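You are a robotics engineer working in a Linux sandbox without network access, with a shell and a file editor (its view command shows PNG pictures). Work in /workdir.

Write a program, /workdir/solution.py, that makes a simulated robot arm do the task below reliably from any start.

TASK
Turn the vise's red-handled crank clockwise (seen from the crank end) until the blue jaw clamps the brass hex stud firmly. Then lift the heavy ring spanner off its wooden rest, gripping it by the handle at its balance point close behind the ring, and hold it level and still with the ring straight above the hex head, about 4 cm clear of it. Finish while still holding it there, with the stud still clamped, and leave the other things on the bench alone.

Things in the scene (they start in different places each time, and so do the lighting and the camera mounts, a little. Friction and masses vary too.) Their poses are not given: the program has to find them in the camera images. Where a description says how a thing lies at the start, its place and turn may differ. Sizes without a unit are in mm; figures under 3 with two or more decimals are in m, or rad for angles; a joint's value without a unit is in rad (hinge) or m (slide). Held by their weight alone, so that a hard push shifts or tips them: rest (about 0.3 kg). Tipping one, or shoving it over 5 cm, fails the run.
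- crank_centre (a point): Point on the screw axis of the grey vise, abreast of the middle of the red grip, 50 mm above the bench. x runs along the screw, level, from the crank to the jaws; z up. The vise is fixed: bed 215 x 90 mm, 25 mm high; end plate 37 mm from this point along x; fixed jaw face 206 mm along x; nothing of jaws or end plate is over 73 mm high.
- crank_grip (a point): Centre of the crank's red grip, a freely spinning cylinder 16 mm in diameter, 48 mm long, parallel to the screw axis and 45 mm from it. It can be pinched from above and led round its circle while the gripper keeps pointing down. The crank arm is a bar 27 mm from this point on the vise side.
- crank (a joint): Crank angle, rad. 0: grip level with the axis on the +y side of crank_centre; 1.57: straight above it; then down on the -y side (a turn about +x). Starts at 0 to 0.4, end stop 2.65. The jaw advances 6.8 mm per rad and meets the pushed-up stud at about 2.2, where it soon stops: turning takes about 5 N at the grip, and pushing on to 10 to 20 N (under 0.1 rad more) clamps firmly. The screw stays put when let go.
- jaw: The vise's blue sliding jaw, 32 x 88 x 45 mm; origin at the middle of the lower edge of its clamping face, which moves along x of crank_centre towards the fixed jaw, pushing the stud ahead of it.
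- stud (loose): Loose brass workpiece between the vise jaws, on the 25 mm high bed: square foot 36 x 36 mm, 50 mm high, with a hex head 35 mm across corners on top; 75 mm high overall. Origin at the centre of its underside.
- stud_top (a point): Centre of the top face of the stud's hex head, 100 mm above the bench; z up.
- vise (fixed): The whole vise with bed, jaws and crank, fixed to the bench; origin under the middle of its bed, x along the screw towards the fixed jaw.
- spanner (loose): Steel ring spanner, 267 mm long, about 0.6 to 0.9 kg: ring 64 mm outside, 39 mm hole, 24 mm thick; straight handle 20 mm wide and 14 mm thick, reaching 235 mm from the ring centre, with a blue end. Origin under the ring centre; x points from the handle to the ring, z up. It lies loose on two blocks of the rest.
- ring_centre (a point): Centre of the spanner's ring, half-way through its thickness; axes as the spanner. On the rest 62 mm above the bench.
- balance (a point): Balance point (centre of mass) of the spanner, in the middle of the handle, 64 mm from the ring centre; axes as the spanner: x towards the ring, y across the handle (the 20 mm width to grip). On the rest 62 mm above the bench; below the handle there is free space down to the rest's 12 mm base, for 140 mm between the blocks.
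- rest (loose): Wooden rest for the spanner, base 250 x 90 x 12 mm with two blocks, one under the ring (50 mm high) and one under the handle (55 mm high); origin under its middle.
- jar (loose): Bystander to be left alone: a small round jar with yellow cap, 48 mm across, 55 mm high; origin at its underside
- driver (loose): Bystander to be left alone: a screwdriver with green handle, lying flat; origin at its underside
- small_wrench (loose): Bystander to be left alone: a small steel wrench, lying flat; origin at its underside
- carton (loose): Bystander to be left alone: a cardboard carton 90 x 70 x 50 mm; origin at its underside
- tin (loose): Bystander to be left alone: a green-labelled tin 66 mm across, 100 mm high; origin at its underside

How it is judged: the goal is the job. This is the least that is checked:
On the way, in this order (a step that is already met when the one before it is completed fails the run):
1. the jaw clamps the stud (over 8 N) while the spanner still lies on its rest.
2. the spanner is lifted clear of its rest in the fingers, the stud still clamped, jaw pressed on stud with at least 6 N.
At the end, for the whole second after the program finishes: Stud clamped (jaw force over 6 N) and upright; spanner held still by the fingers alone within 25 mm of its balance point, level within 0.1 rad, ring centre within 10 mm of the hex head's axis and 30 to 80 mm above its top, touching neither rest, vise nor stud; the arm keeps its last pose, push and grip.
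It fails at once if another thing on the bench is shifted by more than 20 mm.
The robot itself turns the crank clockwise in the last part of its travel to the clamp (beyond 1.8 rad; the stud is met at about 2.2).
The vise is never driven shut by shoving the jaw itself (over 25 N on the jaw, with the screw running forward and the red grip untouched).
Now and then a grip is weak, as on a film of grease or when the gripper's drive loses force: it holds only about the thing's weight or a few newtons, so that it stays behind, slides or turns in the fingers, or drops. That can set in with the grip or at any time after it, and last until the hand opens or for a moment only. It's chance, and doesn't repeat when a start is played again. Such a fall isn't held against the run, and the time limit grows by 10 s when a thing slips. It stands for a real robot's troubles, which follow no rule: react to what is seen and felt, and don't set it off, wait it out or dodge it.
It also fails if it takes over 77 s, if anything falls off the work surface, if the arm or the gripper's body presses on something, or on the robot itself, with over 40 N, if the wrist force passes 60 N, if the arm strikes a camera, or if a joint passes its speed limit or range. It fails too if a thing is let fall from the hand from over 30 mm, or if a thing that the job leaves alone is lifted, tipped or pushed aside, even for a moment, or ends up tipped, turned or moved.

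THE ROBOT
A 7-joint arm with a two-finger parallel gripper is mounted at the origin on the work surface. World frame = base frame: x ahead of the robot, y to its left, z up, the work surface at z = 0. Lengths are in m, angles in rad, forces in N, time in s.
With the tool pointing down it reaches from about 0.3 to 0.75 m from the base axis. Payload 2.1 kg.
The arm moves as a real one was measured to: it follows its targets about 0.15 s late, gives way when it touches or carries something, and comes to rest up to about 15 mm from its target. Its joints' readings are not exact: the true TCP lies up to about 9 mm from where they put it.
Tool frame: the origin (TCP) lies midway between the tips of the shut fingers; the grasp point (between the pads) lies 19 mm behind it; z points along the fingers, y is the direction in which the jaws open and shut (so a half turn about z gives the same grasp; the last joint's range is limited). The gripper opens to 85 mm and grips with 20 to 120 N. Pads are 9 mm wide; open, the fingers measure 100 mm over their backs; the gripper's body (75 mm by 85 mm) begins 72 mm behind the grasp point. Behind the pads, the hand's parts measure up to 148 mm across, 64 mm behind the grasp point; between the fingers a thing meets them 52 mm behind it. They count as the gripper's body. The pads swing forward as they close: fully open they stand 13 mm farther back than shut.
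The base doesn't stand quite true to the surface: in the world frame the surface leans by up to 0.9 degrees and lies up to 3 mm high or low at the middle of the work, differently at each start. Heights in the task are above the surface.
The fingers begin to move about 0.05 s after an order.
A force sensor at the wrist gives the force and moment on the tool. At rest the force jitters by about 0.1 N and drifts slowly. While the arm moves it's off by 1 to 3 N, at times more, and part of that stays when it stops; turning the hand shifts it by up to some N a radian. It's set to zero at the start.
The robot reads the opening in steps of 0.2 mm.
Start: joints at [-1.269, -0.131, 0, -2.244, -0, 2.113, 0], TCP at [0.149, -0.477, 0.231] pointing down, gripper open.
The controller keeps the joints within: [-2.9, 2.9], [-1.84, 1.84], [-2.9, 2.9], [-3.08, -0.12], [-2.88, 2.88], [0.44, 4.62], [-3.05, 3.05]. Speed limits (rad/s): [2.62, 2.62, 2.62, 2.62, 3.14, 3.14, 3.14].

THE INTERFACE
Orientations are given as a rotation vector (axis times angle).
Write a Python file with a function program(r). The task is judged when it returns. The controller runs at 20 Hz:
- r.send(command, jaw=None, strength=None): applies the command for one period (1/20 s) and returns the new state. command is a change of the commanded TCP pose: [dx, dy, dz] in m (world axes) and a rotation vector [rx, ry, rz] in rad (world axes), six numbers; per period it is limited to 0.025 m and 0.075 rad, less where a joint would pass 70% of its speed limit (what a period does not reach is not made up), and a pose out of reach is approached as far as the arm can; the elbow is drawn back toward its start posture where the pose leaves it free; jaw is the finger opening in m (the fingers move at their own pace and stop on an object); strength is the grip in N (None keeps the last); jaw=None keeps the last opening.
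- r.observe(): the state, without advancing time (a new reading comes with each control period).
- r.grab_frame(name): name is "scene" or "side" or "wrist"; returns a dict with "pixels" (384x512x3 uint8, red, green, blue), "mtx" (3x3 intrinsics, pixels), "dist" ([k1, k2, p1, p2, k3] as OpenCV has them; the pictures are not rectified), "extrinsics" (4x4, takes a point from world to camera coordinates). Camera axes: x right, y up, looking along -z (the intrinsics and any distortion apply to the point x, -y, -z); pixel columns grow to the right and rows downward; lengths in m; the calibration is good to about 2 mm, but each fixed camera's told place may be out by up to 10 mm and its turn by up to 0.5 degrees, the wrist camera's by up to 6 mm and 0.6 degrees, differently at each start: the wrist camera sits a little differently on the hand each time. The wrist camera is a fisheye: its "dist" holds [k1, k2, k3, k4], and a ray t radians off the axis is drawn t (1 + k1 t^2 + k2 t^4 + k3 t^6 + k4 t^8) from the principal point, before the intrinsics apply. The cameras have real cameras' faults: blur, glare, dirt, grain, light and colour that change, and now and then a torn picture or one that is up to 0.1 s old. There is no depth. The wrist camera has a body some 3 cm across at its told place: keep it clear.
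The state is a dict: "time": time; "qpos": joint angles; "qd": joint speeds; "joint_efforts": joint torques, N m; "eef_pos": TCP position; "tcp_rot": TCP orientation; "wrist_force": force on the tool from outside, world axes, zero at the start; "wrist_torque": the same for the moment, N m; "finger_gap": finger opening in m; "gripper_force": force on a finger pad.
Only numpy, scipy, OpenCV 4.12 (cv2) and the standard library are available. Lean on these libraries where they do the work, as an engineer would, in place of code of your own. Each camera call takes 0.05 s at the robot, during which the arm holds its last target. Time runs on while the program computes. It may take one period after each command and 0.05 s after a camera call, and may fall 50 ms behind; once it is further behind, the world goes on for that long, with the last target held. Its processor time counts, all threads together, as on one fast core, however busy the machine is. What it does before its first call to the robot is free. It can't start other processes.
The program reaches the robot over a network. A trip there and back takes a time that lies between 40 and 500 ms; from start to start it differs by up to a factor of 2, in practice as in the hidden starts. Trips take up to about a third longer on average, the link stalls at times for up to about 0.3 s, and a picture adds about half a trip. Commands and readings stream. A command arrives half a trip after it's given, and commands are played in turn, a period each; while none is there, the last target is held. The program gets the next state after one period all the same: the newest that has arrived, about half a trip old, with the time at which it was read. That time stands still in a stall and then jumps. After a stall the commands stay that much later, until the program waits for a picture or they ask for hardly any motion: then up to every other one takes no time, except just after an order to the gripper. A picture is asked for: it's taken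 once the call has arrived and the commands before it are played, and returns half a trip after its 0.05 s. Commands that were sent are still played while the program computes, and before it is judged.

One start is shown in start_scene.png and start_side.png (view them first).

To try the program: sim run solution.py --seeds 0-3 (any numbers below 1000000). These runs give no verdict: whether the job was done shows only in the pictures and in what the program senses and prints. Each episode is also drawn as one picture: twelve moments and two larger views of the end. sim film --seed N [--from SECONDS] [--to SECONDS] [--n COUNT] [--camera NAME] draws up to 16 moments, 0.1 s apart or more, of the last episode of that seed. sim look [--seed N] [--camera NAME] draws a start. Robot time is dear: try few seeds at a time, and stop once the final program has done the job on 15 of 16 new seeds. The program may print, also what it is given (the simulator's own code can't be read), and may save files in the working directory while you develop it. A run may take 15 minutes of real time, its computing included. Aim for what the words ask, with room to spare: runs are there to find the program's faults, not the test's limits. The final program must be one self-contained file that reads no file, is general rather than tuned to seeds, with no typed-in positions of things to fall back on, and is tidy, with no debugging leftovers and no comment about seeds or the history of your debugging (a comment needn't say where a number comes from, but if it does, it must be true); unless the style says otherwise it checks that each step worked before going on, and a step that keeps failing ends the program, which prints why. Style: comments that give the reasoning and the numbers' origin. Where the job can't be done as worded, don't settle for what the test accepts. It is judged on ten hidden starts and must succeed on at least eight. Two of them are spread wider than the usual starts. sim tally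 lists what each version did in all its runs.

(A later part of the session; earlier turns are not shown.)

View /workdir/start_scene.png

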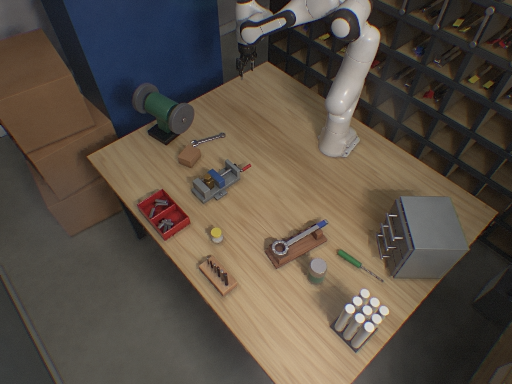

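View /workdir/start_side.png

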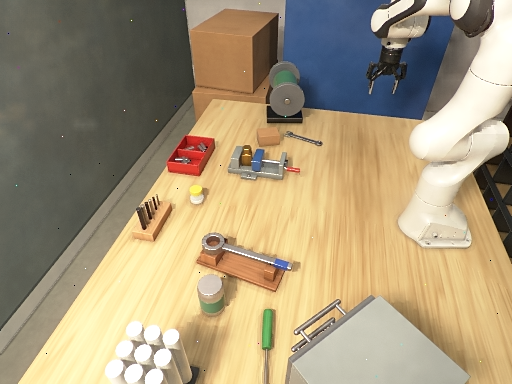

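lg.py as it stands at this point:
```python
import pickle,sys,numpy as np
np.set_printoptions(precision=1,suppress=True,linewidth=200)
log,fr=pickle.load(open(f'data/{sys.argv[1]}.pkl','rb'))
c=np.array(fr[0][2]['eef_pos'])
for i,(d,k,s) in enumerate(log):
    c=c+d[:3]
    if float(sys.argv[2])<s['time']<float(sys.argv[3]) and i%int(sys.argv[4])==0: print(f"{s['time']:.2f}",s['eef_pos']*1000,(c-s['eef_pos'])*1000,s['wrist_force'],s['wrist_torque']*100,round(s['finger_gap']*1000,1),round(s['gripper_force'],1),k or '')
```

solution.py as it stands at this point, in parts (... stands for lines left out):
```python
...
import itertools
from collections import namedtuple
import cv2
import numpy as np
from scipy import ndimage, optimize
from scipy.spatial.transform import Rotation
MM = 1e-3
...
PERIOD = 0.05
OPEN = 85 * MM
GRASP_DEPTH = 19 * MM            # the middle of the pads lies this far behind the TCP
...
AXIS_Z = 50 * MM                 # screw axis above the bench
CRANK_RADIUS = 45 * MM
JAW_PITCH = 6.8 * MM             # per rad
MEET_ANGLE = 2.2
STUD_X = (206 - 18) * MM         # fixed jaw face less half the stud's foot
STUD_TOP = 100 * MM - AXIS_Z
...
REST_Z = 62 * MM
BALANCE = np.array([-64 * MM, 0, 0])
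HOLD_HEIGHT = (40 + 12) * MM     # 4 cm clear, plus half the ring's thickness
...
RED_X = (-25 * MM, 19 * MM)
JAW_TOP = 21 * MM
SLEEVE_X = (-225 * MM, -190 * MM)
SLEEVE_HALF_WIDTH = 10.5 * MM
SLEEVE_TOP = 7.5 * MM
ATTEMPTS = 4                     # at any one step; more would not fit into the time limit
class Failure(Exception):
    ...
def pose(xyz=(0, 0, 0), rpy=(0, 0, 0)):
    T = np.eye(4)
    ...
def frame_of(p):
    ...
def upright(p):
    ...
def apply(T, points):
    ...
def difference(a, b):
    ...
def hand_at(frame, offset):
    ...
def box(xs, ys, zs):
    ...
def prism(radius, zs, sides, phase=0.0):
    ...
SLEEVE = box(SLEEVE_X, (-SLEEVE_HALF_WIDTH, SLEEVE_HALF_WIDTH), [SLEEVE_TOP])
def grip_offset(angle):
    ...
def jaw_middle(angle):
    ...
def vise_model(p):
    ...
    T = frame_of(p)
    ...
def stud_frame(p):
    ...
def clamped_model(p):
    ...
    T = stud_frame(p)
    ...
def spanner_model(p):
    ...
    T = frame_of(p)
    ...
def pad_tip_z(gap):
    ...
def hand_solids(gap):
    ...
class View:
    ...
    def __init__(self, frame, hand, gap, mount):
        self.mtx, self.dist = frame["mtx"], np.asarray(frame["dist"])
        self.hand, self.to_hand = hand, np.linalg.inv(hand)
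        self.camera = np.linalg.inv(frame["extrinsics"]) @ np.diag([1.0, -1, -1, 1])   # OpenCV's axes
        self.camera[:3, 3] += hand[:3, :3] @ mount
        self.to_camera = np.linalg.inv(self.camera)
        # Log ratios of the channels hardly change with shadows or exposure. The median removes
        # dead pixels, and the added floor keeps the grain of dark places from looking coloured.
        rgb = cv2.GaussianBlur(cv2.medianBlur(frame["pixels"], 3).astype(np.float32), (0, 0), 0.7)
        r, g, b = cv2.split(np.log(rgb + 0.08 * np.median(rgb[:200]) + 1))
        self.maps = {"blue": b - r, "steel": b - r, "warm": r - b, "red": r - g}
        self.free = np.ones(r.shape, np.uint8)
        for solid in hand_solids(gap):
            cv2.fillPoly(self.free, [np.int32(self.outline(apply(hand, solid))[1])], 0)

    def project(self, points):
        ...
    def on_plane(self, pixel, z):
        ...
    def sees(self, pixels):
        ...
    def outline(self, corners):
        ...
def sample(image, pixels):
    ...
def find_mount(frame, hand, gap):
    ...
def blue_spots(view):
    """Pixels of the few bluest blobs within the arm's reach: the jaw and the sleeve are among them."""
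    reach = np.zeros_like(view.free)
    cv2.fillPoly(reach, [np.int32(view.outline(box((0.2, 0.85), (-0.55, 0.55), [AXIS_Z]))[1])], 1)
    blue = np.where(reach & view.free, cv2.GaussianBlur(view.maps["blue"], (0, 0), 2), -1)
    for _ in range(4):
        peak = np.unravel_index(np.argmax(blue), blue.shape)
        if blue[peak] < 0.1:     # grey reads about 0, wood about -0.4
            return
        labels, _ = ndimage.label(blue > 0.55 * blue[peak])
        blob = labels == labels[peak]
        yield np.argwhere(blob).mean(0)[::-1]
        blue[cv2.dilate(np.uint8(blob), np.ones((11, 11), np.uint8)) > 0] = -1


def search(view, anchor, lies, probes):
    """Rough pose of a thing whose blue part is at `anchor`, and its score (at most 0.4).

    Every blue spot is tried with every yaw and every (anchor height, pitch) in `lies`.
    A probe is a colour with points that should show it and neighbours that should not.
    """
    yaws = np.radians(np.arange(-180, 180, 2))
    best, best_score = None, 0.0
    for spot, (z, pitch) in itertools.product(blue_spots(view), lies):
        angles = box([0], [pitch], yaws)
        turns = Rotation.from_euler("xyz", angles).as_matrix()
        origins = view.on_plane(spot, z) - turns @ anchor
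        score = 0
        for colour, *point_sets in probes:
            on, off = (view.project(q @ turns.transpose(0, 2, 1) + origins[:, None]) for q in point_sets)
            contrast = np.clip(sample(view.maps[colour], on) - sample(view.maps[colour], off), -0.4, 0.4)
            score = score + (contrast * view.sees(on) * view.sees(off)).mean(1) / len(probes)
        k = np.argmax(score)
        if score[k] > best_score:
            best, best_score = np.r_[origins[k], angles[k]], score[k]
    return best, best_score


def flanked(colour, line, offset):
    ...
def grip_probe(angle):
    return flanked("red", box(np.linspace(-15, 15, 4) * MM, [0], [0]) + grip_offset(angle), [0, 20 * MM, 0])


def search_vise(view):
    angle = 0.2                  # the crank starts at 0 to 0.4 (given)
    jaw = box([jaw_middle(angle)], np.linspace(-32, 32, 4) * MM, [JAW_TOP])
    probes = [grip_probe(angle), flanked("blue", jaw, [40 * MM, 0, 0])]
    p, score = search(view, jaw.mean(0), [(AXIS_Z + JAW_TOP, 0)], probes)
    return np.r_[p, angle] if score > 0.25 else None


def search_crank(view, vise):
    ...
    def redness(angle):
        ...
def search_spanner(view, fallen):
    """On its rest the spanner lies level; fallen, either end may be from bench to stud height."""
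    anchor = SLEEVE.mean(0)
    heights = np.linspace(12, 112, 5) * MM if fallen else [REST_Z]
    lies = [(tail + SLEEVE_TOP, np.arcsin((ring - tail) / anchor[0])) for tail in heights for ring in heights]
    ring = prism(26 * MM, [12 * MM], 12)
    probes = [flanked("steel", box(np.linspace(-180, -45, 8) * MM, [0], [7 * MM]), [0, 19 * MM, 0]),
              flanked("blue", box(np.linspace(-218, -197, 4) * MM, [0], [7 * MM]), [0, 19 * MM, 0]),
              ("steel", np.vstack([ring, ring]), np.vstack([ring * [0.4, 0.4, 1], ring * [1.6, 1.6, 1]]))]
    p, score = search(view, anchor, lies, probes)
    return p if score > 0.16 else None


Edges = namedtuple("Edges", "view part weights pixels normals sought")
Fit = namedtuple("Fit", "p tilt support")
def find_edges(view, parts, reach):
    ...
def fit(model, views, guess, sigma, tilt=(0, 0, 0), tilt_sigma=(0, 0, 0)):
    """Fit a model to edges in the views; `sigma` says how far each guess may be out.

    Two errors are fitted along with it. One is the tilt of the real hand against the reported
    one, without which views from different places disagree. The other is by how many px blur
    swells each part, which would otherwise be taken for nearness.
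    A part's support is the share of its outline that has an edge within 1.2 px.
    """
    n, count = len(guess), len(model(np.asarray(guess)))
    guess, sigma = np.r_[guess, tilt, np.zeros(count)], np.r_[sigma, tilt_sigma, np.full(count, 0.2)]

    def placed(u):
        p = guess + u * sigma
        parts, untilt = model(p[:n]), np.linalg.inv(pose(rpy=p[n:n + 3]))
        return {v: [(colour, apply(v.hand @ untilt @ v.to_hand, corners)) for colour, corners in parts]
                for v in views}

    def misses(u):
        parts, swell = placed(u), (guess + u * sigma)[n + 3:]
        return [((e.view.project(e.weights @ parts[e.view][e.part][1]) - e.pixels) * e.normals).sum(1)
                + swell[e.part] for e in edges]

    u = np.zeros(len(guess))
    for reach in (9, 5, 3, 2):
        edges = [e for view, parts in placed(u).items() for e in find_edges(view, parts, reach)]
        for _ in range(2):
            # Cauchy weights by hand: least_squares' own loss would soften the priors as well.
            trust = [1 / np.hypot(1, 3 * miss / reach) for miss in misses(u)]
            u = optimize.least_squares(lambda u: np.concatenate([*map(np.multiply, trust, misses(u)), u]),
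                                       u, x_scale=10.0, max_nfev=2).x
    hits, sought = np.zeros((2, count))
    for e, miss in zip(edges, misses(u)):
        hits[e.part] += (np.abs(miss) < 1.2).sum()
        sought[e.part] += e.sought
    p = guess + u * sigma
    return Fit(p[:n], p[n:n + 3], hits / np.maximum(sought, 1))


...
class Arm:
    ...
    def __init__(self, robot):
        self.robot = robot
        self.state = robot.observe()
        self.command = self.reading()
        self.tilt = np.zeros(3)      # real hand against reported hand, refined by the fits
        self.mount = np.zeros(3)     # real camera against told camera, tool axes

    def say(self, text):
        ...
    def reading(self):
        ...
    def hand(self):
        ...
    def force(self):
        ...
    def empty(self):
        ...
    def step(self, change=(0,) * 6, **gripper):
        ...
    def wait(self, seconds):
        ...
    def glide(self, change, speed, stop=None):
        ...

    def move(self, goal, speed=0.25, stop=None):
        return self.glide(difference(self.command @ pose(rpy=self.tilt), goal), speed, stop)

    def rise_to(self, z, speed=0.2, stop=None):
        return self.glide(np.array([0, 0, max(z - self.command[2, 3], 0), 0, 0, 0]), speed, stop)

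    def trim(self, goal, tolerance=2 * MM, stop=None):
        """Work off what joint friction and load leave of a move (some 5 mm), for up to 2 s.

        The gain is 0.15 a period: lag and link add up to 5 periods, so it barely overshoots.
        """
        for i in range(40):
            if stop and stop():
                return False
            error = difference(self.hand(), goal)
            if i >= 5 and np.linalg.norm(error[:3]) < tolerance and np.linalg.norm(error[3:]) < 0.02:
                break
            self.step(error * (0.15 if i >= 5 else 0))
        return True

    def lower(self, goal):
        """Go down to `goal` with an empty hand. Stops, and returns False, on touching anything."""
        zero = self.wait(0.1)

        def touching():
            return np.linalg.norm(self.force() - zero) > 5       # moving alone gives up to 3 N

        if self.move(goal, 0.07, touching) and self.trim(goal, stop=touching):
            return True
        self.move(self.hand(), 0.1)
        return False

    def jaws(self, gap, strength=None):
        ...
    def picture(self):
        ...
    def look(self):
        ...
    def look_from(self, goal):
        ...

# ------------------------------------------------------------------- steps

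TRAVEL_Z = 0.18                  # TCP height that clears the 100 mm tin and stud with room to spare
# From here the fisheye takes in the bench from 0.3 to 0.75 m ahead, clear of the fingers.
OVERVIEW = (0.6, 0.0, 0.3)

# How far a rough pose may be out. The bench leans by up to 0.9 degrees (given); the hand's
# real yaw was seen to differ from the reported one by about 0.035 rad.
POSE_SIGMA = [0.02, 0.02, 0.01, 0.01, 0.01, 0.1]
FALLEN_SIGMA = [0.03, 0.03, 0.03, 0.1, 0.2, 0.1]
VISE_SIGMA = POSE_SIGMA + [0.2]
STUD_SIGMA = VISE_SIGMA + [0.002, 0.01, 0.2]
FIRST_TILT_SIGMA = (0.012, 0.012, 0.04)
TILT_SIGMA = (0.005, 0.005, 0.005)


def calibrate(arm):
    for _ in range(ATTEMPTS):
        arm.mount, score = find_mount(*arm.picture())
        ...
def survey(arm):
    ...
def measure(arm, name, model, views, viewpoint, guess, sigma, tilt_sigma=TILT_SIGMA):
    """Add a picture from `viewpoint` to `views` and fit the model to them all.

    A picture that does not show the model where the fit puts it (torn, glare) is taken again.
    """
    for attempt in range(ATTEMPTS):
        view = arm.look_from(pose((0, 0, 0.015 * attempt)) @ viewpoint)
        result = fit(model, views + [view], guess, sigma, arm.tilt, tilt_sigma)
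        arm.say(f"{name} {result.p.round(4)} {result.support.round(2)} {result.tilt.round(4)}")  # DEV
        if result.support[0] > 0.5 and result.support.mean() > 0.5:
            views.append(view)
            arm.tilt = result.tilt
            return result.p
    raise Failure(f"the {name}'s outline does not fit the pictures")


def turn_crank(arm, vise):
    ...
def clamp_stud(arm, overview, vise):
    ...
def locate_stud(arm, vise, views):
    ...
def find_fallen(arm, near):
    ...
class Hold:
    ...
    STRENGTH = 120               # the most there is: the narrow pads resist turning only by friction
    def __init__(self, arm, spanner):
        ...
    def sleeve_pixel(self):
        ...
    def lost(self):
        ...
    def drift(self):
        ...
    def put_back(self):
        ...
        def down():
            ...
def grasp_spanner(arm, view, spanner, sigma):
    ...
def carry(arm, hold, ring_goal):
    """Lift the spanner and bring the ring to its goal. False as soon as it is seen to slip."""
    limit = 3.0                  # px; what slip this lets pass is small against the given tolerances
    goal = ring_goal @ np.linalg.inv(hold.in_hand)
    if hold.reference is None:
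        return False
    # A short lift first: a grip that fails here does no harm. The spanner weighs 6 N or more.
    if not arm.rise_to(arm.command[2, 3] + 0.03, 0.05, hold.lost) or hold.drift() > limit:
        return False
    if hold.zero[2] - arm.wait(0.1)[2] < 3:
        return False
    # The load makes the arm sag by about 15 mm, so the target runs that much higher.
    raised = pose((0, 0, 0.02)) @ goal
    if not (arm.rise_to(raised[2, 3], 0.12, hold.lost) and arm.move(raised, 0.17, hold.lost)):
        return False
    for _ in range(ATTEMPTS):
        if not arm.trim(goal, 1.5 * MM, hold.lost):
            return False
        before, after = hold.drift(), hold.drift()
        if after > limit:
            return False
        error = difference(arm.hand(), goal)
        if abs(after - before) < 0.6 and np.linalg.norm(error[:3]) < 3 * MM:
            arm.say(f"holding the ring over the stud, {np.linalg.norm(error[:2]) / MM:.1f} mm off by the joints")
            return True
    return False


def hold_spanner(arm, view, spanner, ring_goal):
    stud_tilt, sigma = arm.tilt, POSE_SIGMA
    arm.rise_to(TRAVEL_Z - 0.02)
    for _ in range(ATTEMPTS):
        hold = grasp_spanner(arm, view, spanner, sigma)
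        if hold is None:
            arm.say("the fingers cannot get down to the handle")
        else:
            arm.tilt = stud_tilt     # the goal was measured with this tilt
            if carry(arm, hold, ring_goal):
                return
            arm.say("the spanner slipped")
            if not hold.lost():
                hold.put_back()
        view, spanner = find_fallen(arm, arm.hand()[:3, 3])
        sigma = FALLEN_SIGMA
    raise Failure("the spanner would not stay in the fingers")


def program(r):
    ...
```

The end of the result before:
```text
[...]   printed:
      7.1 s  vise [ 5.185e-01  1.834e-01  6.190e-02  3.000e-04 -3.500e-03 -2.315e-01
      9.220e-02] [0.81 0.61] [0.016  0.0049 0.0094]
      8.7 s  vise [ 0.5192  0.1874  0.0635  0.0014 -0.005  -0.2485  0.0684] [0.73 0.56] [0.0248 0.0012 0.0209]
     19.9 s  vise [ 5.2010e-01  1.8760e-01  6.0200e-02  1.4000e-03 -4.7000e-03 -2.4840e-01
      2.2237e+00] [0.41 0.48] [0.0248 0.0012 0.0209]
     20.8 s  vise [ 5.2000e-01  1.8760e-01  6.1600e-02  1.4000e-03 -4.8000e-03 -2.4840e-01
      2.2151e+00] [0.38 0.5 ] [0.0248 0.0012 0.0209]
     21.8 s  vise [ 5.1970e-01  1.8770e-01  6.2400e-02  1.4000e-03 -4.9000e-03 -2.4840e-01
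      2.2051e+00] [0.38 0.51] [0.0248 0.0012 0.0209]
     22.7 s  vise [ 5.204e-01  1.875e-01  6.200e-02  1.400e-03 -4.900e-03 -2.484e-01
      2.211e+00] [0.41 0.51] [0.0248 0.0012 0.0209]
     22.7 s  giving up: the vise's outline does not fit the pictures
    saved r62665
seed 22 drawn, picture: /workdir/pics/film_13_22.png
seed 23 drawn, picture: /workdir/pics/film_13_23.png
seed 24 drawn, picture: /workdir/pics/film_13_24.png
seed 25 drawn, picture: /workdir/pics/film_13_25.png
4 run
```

```bash
cd /workdir; cat > lib.py <<'E'
import pickle,glob,os,time,sys
from solution import *
np.set_printoptions(precision=4,suppress=True,linewidth=190)
def H(s):
    T=np.eye(4);T[:3,:3]=Rotation.from_rotvec(s['tcp_rot']).as_matrix();T[:3,3]=s['eef_pos'];return T
def load(n):
    log,fr=pickle.load(open(f'data/{n}.pkl','rb'))
    w=[(f,s) for n,f,s in fr if n=='wrist']
    m,_=find_mount(w[0][0],H(w[0][1]),.0854)
    V=[]
    for f,s in w:
        v=View(f,H(s),s['finger_gap'],m);v.f=f;v.t=s['time'];V.append(v)
    return log,V
def draw(v,parts,tilt=(0,0,0),k=4,size=(130,200),feat=None):
    f=v.f
    im=f['pixels'][...,::-1].astype(np.float32);im=np.uint8(np.clip(im*max(1,150/np.median(im[:200])),0,255))
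    if feat: im=cv2.applyColorMap(np.uint8(np.clip((v.maps[feat]+1)/2,0,1)*255),cv2.COLORMAP_TURBO)
    im[v.free==0]//=2
    im=cv2.resize(im,None,fx=k,fy=k,interpolation=cv2.INTER_CUBIC);al=[]
    for c,p in parts:
        for q in v.outline(apply(v.hand@np.linalg.inv(pose(rpy=tilt))@v.to_hand,p))[1]:
            al.append(q);cv2.circle(im,tuple(np.int32(np.round((q+.5)*k-.5)).tolist()),1,(0,0,0) if feat else (0,255,0),-1)
    c=(np.min(al,0)+np.max(al,0))/2*k
    return cv2.getRectSubPix(im,(size[0]*k,size[1]*k),tuple(map(float,c)))
E
cat > t5.py <<'E'
from lib import *
rows=[[],[]]
for n in('r62665','r88482'):
    log,V=load(n);p=search_vise(V[1]);print(p)
    for v in V[1:3]:
        r=fit(vise_model,[v],p,VISE_SIGMA);print(r)
        rows[0].append(draw(v,vise_model(r.p),size=(120,170)));rows[1].append(draw(v,vise_model(r.p),size=(120,170),feat='blue'))
cv2.imwrite('m.png',np.vstack([np.hstack(r) for r in rows]))
E
python3 t5.py; python3 lg.py r88482 33 41.5 2 | cut -c1-90
```

View /workdir/m.png

```text
[ 0.5188  0.1853  0.05    0.      0.     -0.3142  0.2   ]
Fit(p=array([ 0.5165,  0.1786,  0.0529,  0.001 , -0.0005, -0.1949,  0.2359]), tilt=array([0., 0., 0.]), support=array([0.9286, 0.6176]))
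Fit(p=array([ 0.5171,  0.181 ,  0.0614, -0.0008, -0.0023, -0.2251,  0.1245]), tilt=array([0., 0., 0.]), support=array([0.7778, 0.6   ]))
[ 0.4949  0.2947  0.05    0.      0.     -0.4887  0.2   ]
Fit(p=array([ 0.4949,  0.2961,  0.0472, -0.0009,  0.0005, -0.4129,  0.2224]), tilt=array([0., 0., 0.]), support=array([1.    , 0.8276]))
Fit(p=array([ 0.4953,  0.2936,  0.0616, -0.002 , -0.003 , -0.481 ,  0.0997]), tilt=array([0., 0., 0.]), support=array([0.75  , 0.5273]))
33.05 [609.8 157.  149. ] [ 4.3 45.2  7.9] [-1.   0.3 -6.4] [3.4 6.2 1.8] 15.7 117.9 
33.15 [609.  180.1 148.5] [ 4.6 38.9  8.3] [-1.1 -0.1 -8.9] [6.1 4.7 2.3] 15.7 117.9 
33.25 [608.5 200.6 148.1] [ 4.8 31.4  8.8] [-1.2 -0.3 -7.5] [11.2  2.   3.6] 15.7 117.9 
33.35 [608.3 218.  147.8] [ 4.8 22.8  9. ] [-1.   2.1 -6.9] [10.8  0.7  1.8] 15.7 117.9 
33.45 [608.4 231.9 147.6] [ 4.6 13.5  9.2] [ 0.5  1.7 -6.9] [11.5  1.  -0.4] 15.7 117.9 
33.55 [608.6 241.9 147.4] [4.3 4.  9.4] [-0.8  2.  -7.1] [13.6 -0.3  1.4] 15.7 117.9 
33.65 [609.1 247.8 147.1] [ 3.9 -1.9  9.8] [-1.1  1.7 -7.7] [14.8 -2.2  2.1] 15.7 117.9 
33.75 [609.7 249.4 146.8] [ 3.2 -3.5 10.1] [-0.2  1.1 -7.6] [ 9.1 -2.4  2.7] 15.7 117.9 
33.85 [610.3 248.5 146.6] [ 3.6 -3.5  7.2] [-0.2  0.4 -7.8] [-2.3 -3.6  2.3] 15.7 117.9 
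33.95 [610.6 247.4 146.7] [ 4.1 -3.1  4.3] [-0.2  0.6 -7.3] [-2.7 -4.9  3. ] 15.7 117.9 
34.05 [610.5 246.5 145.9] [ 4.8 -2.6  2.1] [-0.2  0.3 -6.7] [-0.4 -2.1  3.7] 15.7 117.9 
34.15 [610.5 245.9 143.5] [ 5.6 -2.1  2. ] [-0.9  0.4 -7.2] [-0.1 -4.8  1.9] 15.7 117.9 
34.25 [611.  245.6 139.8] [ 5.8 -1.7  3.9] [-0.6  0.6 -6.7] [-0.3 -5.9  2.7] 15.7 117.9 
34.35 [611.8 245.7 136.2] [ 5.6 -1.7  6.9] [-0.3  0.4 -7. ] [ 3.1 -6.2  4.6] 15.7 117.9 
34.45 [612.8 246.1 133.6] [ 4.5 -2.1  9.5] [-0.2 -0.1 -7.6] [ 4.9 -8.7  2.4] 15.7 117.9 
34.55 [613.8 246.4 132.3] [ 3.6 -2.4 10.8] [-0.5  0.5 -7.4] [ 8.4 -7.2  5.4] 15.7 117.9 
34.65 [614.5 246.6 132.3] [ 2.9 -2.6 10.8] [-0.9  0.6 -7.6] [  9.2 -10.2   1.6] 15.7 117.9
34.75 [614.8 246.4 132.8] [ 2.5 -2.4 10.3] [-1.   0.6 -7.3] [ 8.9 -8.1  4.7] 15.7 117.9 
34.85 [615.  246.1 133.1] [ 2.4 -2.1 10. ] [-0.7  0.6 -7. ] [ 6.6 -7.3  2.7] 15.7 117.9 
34.95 [615.  245.8 133. ] [ 2.3 -1.9 10.1] [-0.8  0.3 -7.3] [ 9.1 -4.7  5. ] 15.7 117.9 
35.05 [615.  245.7 133. ] [ 2.3 -1.7 10.1] [-0.6  0.3 -7.3] [ 7.7 -7.9  1.4] 15.7 117.9 
35.15 [615.1 245.6 133. ] [ 2.3 -1.6 10.1] [-0.5  0.3 -7.1] [11.4 -6.4  2.6] 15.7 117.8 
35.25 [615.1 245.5 133. ] [ 2.2 -1.5 10.1] [-0.5  0.2 -7.2] [11.3 -8.   3.5] 15.7 117.8 
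35.35 [615.2 245.4 133. ] [ 2.2 -1.4 10.1] [-0.6  0.4 -7.1] [ 9.9 -5.8  3. ] 15.7 117.8 
35.45 [615.2 245.2 133. ] [ 2.1 -1.2 10.1] [-0.9  0.4 -7.7] [ 7.9 -6.8  2.7] 15.7 117.8 
35.73 [615.3 244.9 132.9] [ 2.  -0.9 10.2] [-1.   0.4 -7.8] [ 7.9 -4.6  3. ] 15.7 117.8 
35.83 [615.3 244.8 132.9] [ 2.  -0.8 10.2] [-0.9  0.4 -7.6] [ 7.  -2.8  3.7] 15.7 117.8 
35.93 [615.4 244.8 132.9] [ 2.  -0.8 10.2] [-1.   0.2 -7.7] [ 9.5 -3.5  3.4] 15.7 117.8 
36.21 [615.5 244.5 132.9] [ 1.9 -0.6 10.2] [-0.7  0.1 -7.8] [ 7.4 -5.8  2.9] 15.7 117.8 
36.31 [615.5 244.5 132.9] [ 1.9 -0.5 10.2] [-0.6  0.3 -7.8] [ 9.2 -6.8  2.4] 15.7 117.8 
36.41 [615.5 244.5 132.9] [ 1.9 -0.5 10.2] [-0.6  0.2 -7.8] [ 9.3 -5.7  4.1] 15.7 117.8 
36.51 [615.5 244.4 132.9] [ 1.1  0.  11.4] [-0.6  0.4 -7.9] [ 9.5 -5.1  3.5] 15.7 117.8 
36.61 [615.6 244.3 132.9] [ 0.2  0.6 12.6] [-0.7  0.3 -7.7] [ 9.5 -4.3  3.8] 15.7 117.8 
36.71 [615.7 244.4 133. ] [-0.7  1.  13.6] [-0.6  0.4 -7.9] [ 9.9 -3.8  3.5] 15.7 117.8 
36.81 [616.  244.5 133.3] [-1.8  1.3 14.4] [-0.5  0.2 -7.9] [ 8.9 -5.1  1.2] 15.7 117.8 
36.91 [616.3 244.6 133.7] [-3.1  1.6 15.1] [-0.2  0.4 -7.7] [ 8.2 -6.2  1.6] 15.7 117.8 
37.01 [616.6 244.8 134. ] [-4.4  1.9 15.6] [-0.1  0.2 -7.7] [ 8.8 -4.7  2.1] 15.7 117.8 
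37.11 [616.8 244.8 134.3] [-5.7  2.2 16.2] [-0.4  0.  -7.6] [ 8.1 -2.5  2.2] 15.7 117.8 
37.21 [616.8 245.2 135. ] [-6.9  2.1 16.2] [-0.5  0.3 -7.4] [10.2 -5.1  3.3] 15.7 117.8 
37.31 [616.8 245.9 136. ] [-8.   1.7 15.7] [-0.   0.7 -7.7] [ 7.8 -5.2  3.1] 15.7 117.8 
37.41 [616.5 246.4 137.3] [-8.8  1.1 14.6] [-0.3  0.4 -7.4] [ 8.4 -3.7  2. ] 15.7 117.8 
37.51 [615.9 246.9 138.3] [-9.3  0.4 13.3] [-0.1  0.6 -7. ] [ 8.1 -5.   1.1] 15.7 117.9 
37.61 [615.4 247.2 138.9] [-9.7 -0.2 12.2] [-0.6  0.7 -7. ] [ 7.5 -6.2  2.5] 15.7 117.8 
37.71 [614.9 247.5 139. ] [-9.9 -0.9 11.5] [-0.5  0.4 -7.4] [ 5.5 -6.2  2.4] 15.7 117.9 
37.81 [614.  247.5 138.4] [-9.5 -1.4 11.4] [-0.2  0.5 -6.9] [ 6.5 -8.3  1.3] 15.7 117.9 
37.91 [612.8 247.2 137.6] [-8.5 -1.5 11.8] [-0.2  0.1 -7.4] [ 6.9 -6.1  0.6] 15.7 117.9 
38.01 [611.5 246.8 136.9] [-7.2 -1.1 12.5] [ 0.   0.4 -8. ] [ 4.4 -7.2  3.2] 15.7 117.9 
38.11 [610.5 246.3 136.5] [-6.2 -0.6 12.9] [-0.6  0.7 -7.5] [ 7.4 -7.1  4.5] 15.7 117.9 
38.21 [610.  245.9 136.5] [-5.7 -0.2 13. ] [-0.7  0.6 -7.2] [ 6.3 -6.8  2.7] 15.7 117.9 
38.48 [609.9 245.8 136.9] [-5.6 -0.1 12.6] [-0.4  0.6 -7.2] [ 6.7 -9.6  0.9] 15.7 117.9 
38.58 [609.8 245.8 136.8] [-5.6 -0.1 12.6] [-0.4  0.5 -7.2] [  7.2 -10.5   3. ] 15.7 117.9
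38.68 [609.8 245.8 136.8] [-5.5 -0.1 12.7] [-0.5  0.6 -7.1] [ 7.3 -9.7  3.8] 15.7 117.8 
38.96 [609.8 245.7 136.8] [-5.6 -0.  12.7] [-0.4  0.6 -7.2] [ 6.4 -9.4  1.5] 15.7 117.8 
39.06 [609.9 245.7 136.8] [-5.6 -0.  12.7] [-0.5  0.6 -7.1] [ 5.3 -9.6  2.6] 15.7 117.8 
39.16 [609.8 245.7 136.8] [-5.1  0.  12.7] [-0.4  0.7 -7.2] [ 7.1 -9.5  2.2] 15.7 117.8 
39.26 [609.8 245.7 136.8] [-4.1  0.1 12.7] [-0.4  0.6 -7.3] [ 6.6 -9.4  2.7] 15.7 117.8 
39.36 [609.9 245.6 136.8] [-3.3  0.3 12.7] [-0.5  0.8 -7.4] [ 7.1 -9.9  2.6] 15.7 117.8 
39.46 [610.  245.4 136.8] [-2.4  0.6 12.7] [-0.5  0.5 -7.3] [ 7.5 -8.8  4.2] 15.7 117.8 
39.56 [610.1 245.2 136.9] [-1.7  1.  12.7] [-0.5  0.8 -7.2] [ 5.9 -8.8  3. ] 15.7 117.8 
39.66 [610.2 244.9 136.9] [-0.9  1.6 12.6] [-0.5  1.  -7.2] [ 4.5 -7.9  2.7] 15.7 117.8 
39.73 [610.3 244.8 137. ] [-0.2  2.  12.5] [-0.6  0.8 -7. ] [  5.4 -10.5   4.1] 15.7 117.8
39.73 [610.3 244.8 137. ] [ 0.6  2.3 12.4] [-0.6  0.8 -7. ] [  5.4 -10.5   4.1] 15.7 117.8
39.73 [610.3 244.8 137. ] [ 1.4  2.7 12.4] [-0.6  0.8 -7. ] [  5.4 -10.5   4.1] 15.7 117.8
40.06 [610.3 244.7 137.1] [ 2.2  3.1 12.2] [-0.6  0.7 -7.3] [ 6.6 -9.7  3.8] 15.7 117.8 
40.16 [610.3 244.7 137.1] [ 2.9  3.5 12.1] [-0.7  0.7 -7.2] [ 6.9 -9.8  2. ] 15.7 117.8 
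40.26 [610.3 244.7 137.1] [ 3.7  3.8 12. ] [-0.6  0.7 -7.3] [ 6.2 -8.3  3.9] 15.7 117.8 
40.36 [610.3 244.7 137.1] [ 4.5  4.2 11.9] [-0.6  0.6 -7.2] [ 7.7 -7.4  4.5] 15.7 117.8 
40.46 [610.4 244.8 137.2] [ 5.2  4.6 11.8] [-0.6  0.8 -7.2] [ 6.4 -7.5  4.2] 15.7 117.8 
40.56 [610.9 245.  137.3] [ 5.5  4.7 11.5] [-0.5  0.6 -7. ] [ 5.9 -6.6  2.8] 15.7 117.8 
40.66 [611.6 245.4 137.5] [ 5.3  4.5 11.1] [-0.2  0.9 -7.5] [ 6.7 -6.1  3.9] 15.7 117.8 
40.76 [612.3 245.9 137.8] [ 4.8  4.1 10.8] [-0.5  0.7 -7.2] [ 5.9 -6.7  4. ] 15.7 117.9 
40.86 [613.  246.4 138. ] [ 4.1  3.7 10.5] [-0.3  0.5 -7.2] [ 7.2 -5.3  3.2] 15.7 117.9 
40.96 [613.7 246.8 138.2] [ 3.4  3.2 10.3] [-0.7  0.4 -7.5] [ 4.8 -3.8  3.1] 15.7 117.9 
41.06 [614.3 247.1 138.4] [ 2.8  2.9 10.1] [-0.8  0.2 -7.6] [ 4.4 -2.2  2.9] 15.7 117.9 
41.16 [614.8 247.4 138.5] [ 2.3  2.6 10.1] [-0.3  0.7 -7.3] [ 6.3 -4.4  1.3] 15.7 117.9 
41.44 [614.9 247.4 138.3] [ 2.2  2.7 10.2] [-0.5  0.4 -7. ] [ 6.2 -6.7  1.6] 15.7 117.9
```

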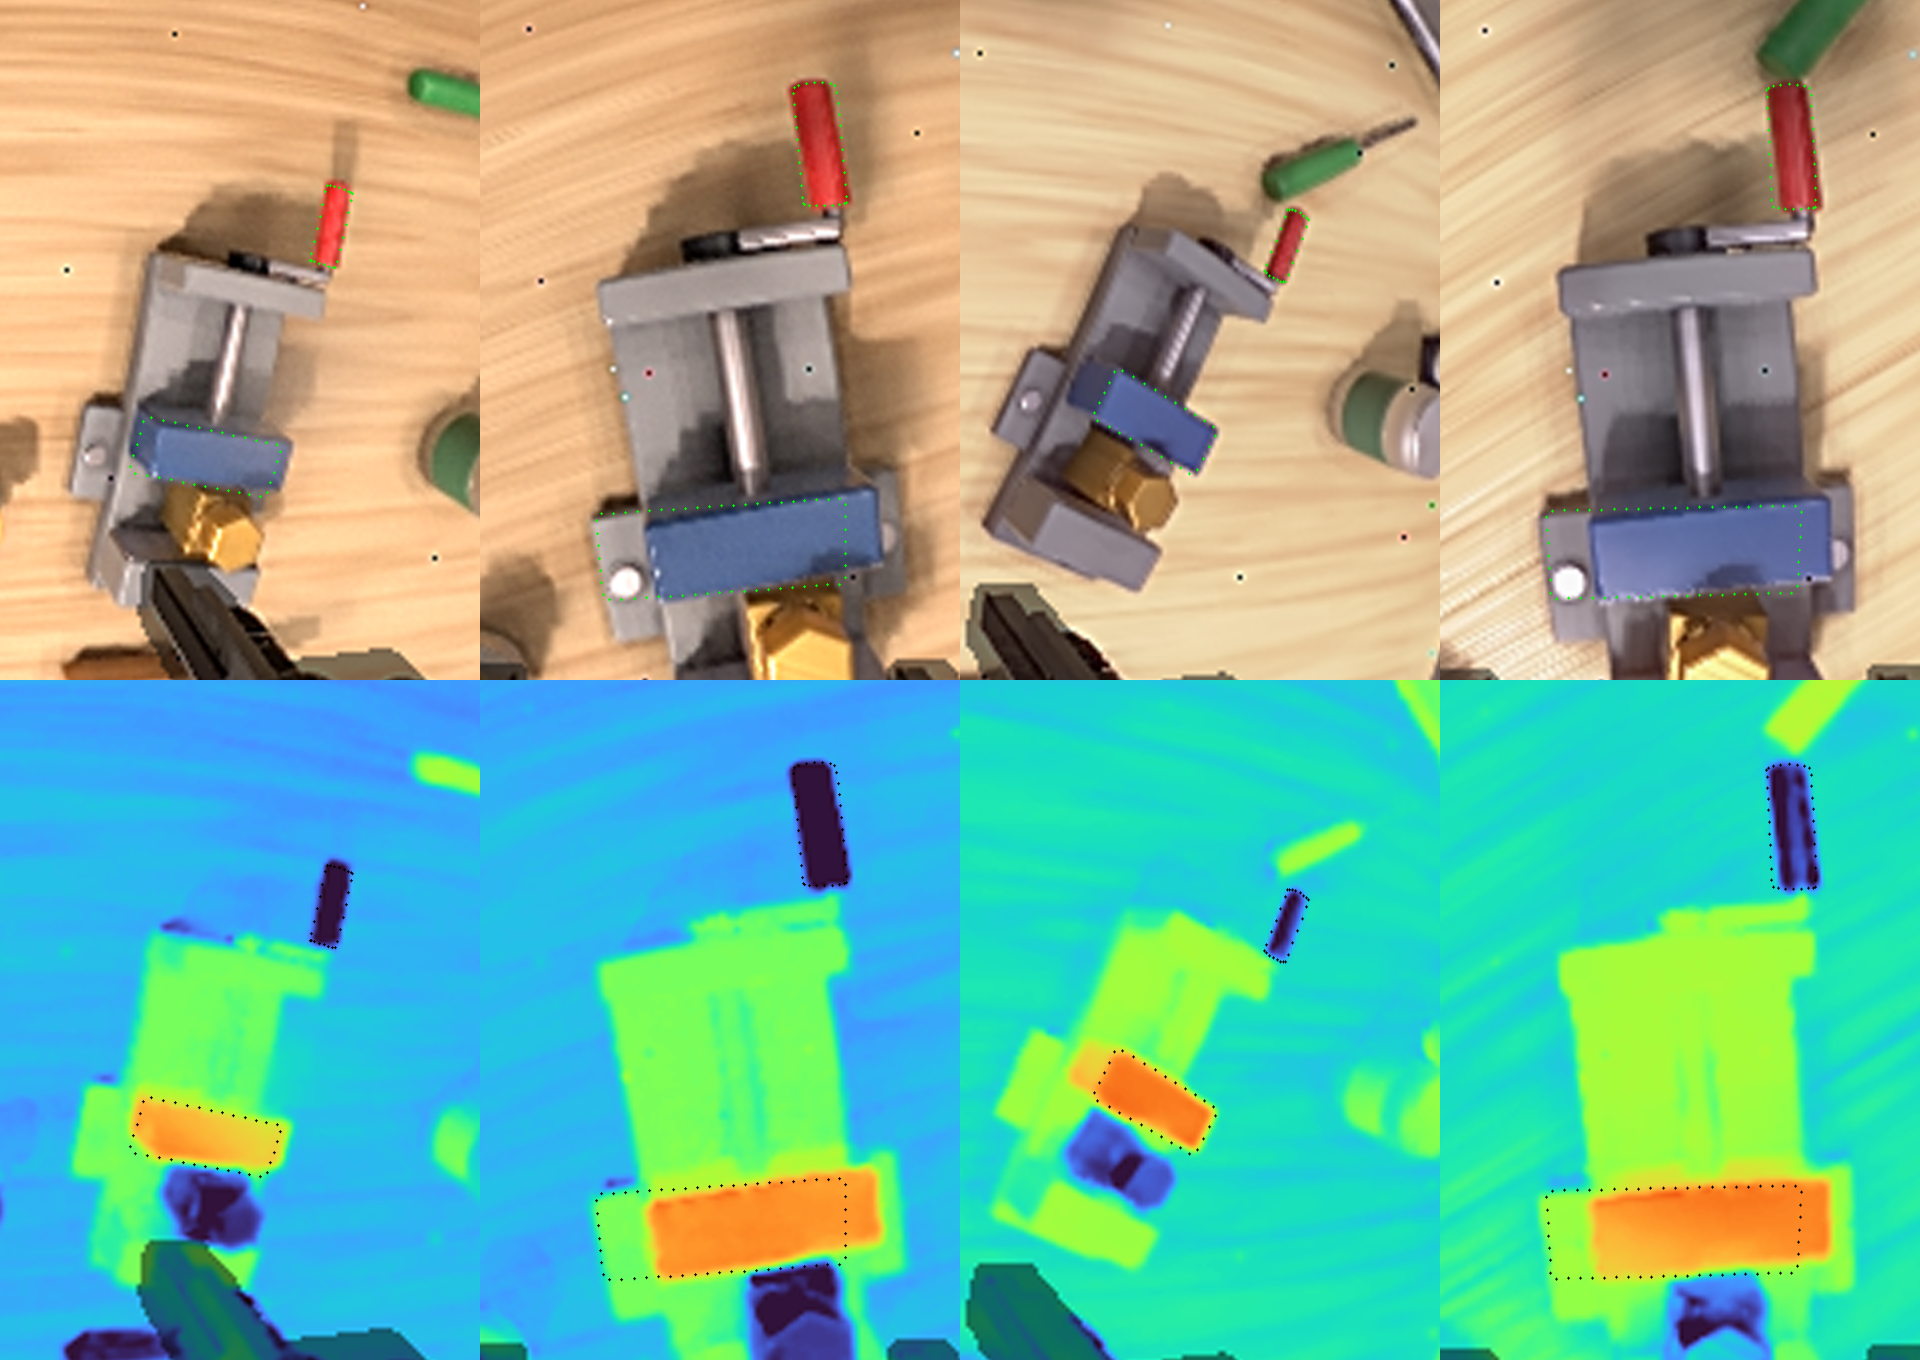

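```bash
cd /workdir; python3 - <<'E'
s=open('solution.py').read()
def rep(a,b):
    global s
    assert s.count(a)==1,a
    s=s.replace(a,b)
rep('''        self.maps = {"blue": b - r, "steel": b - r, "warm": r - b, "red": r - g}
''','''        # In b - r wood reads about -0.4, grey 0 and blue 0.5 or more; cutting "blue" off at 0.1
        # keeps an edge between grey and wood from passing for a blue one.
        self.maps = {"blue": np.maximum(b - r, 0.1), "steel": b - r, "warm": r - b, "red": r - g}
''')
rep('''cv2.GaussianBlur(view.maps["blue"], (0, 0), 2), -1)''','''cv2.GaussianBlur(view.maps["steel"], (0, 0), 2), -1)''')
rep("if blue[peak] < 0.1:     # grey reads about 0, wood about -0.4","if blue[peak] < 0.1:")
rep("contrast = np.clip(sample(view.maps[colour], on) - sample(view.maps[colour], off), -0.4, 0.4)","contrast = np.tanh(2 * (sample(view.maps[colour], on) - sample(view.maps[colour], off)))")
rep("(at most 0.4)","(at most 1)")
rep("+ grip_offset(angle), [0, 20 * MM, 0])","+ grip_offset(angle), [0, 13 * MM, 0])")
rep("return np.r_[p, angle] if score > 0.25 else None","print('vise score', round(score, 2))  # DEV\n    return np.r_[p, angle] if score > 0.4 else None")
rep("return p if score > 0.16 else None","print('spanner score', round(score, 2))  # DEV\n    return p if score > 0.3 else None")
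rep("for reach in (9, 5, 3, 2):","for reach in (12, 8, 5, 3, 2):")
rep('''        self.tilt = np.zeros(3)      # real hand against reported hand, refined by the fits
''','''        # Real hand against reported hand. Pictures of the bench from several places showed this
        # robot's yaw reading to be about 0.035 rad out; the fits refine all three angles.
        self.tilt = np.array([0, 0, 0.035])
''')
rep('''# How far a rough pose may be out. The bench leans by up to 0.9 degrees (given); the hand's
# real yaw was seen to differ from the reported one by about 0.035 rad.
''','''# How far a rough pose may be out. The bench leans by up to 0.9 degrees (given).
''')
rep("(0.012, 0.012, 0.04)","(0.012, 0.012, 0.025)")
a=s.index("    def trim(");b=s.index("    def lower(")
s=s[:a]+'''    def trim(self, goal, tolerance=2 * MM, stop=None):
        """Work off what joint friction and load leave of a move (some 5 mm), for up to 2 s.

        Lag and link add up to about 5 periods, hence the gain of 0.12 a period. The joints stick
        and then slip, so each axis is left alone once within tolerance: pushing on makes it hunt.
        """
        band = np.array([tolerance, tolerance, 2.5 * MM, 0.025, 0.025, 0.02])
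        for i in range(40):
            if stop and stop():
                return False
            error = difference(self.hand(), goal)
            error[np.abs(error) < band] = 0
            if i < 6:            # the arm is still catching up with the move before
                self.step()
            elif error.any():
                self.step(0.12 * error)
            else:
                break
        return True

'''+s[b:]
a=s.index("    # The load makes the arm sag");b=s.index("def hold_spanner")
s=s[:a]+'''    # The load makes the arm sag by about 10 mm, so the target runs that much higher.
    raised = pose((0, 0, 0.01)) @ goal
    if not (arm.rise_to(raised[2, 3], 0.12, hold.lost) and arm.move(raised, 0.17, hold.lost)):
        return False
    # Sticking joints may not allow the last millimetre, so each round asks for a little less.
    for allowed in np.array([2.5, 3.5, 4.5, 5.5]) * MM:
        if not arm.trim(goal, 1.5 * MM, hold.lost):
            return False
        before, after = hold.drift(), hold.drift()
        if after > limit:
            return False
        error = difference(arm.hand() @ hold.in_hand, ring_goal)
        off = np.linalg.norm(error[:2])
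        if abs(after - before) < 0.6 and off < allowed and abs(error[2]) < 2 * allowed:
            arm.say(f"holding the ring over the stud, {off / MM:.1f} mm from its measured axis")
            return True
    return False


'''+s[b:]
rep('''{result.p.round(4)} {result.support.round(2)} {result.tilt.round(4)}")''','''{(result.p*1000).round().astype(int)} {result.support.round(2)} {(result.tilt*1000).round()}")''')
open('solution.py','w').write(s)
E
cat > t6.py <<'E'
from lib import *
rng=np.random.default_rng(0)
for fn in sorted(glob.glob('data/[er]*.pkl'),key=os.path.getmtime)[1:]:
    log,V=load(fn[5:-4]);p=search_vise(V[1]);s=search_spanner(V[1],False)
    if fn[5]=='e':continue
    r=fit(vise_model,V[1:3],p,VISE_SIGMA,[0,0,.035],FIRST_TILT_SIGMA);print(fn,p,r.p,r.support,r.tilt)
    bad=0
    for i in range(8):
        q=fit(vise_model,V[1:3],r.p+rng.normal(size=7)*[.005,.005,.006,0,0,.035,.12],VISE_SIGMA,[0,0,.035],FIRST_TILT_SIGMA)
        bad+=np.abs(q.p-r.p)[:3].max()>.003
    print('bad',bad)
E
python3 t6.py
```

```text
vise score 0.76
spanner score 0.84
vise score 0.95
spanner score 0.9
vise score 0.78
spanner score 0.71
vise score 0.92
spanner score 0.83
vise score 0.76
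spanner score 0.62
vise score 0.76
spanner score 0.71
vise score 0.9
spanner score 0.62
vise score 0.77
spanner score 0.85
data/r89963.pkl [ 0.4695  0.1502  0.05    0.      0.     -0.6283  0.2   ] [ 0.4785  0.1572  0.0466 -0.0033 -0.0007 -0.6372  0.1072] [0.9516 0.8681] [0.0027 0.0003 0.0361]
bad 0
vise score 0.7
spanner score 0.63
data/r62665.pkl [ 0.5174  0.1807  0.05    0.      0.     -0.2793  0.2   ] [ 0.5228  0.1889  0.044  -0.0018  0.0038 -0.1538  0.3914] [0.873  0.8554] [0.0144 0.0043 0.0191]
bad 0
vise score 0.76
spanner score 0.68
data/r59454.pkl [ 0.438  -0.1964  0.05    0.      0.     -0.3142  0.2   ] [ 0.436  -0.1832  0.044   0.0009  0.0024 -0.4286  0.1957] [1. 1.] [0.0161 0.0079 0.0409]
bad 0
vise score 0.78
spanner score 0.71
data/r88482.pkl [ 0.4949  0.2947  0.05    0.      0.     -0.4887  0.2   ] [ 0.5013  0.3003  0.0468  0.0003 -0.0013 -0.4319  0.2797] [0.9016 0.9512] [ 0.0052 -0.0038  0.0245]
bad 0
vise score 0.92
spanner score 0.79
data/r34503.pkl [ 0.517  -0.3075  0.05    0.      0.      0.384   0.2   ] [ 0.5038 -0.301   0.0467  0.0009  0.001   0.2608  0.1359] [0.9355 0.9756] [ 0.0131 -0.008   0.0427]
bad 0
```

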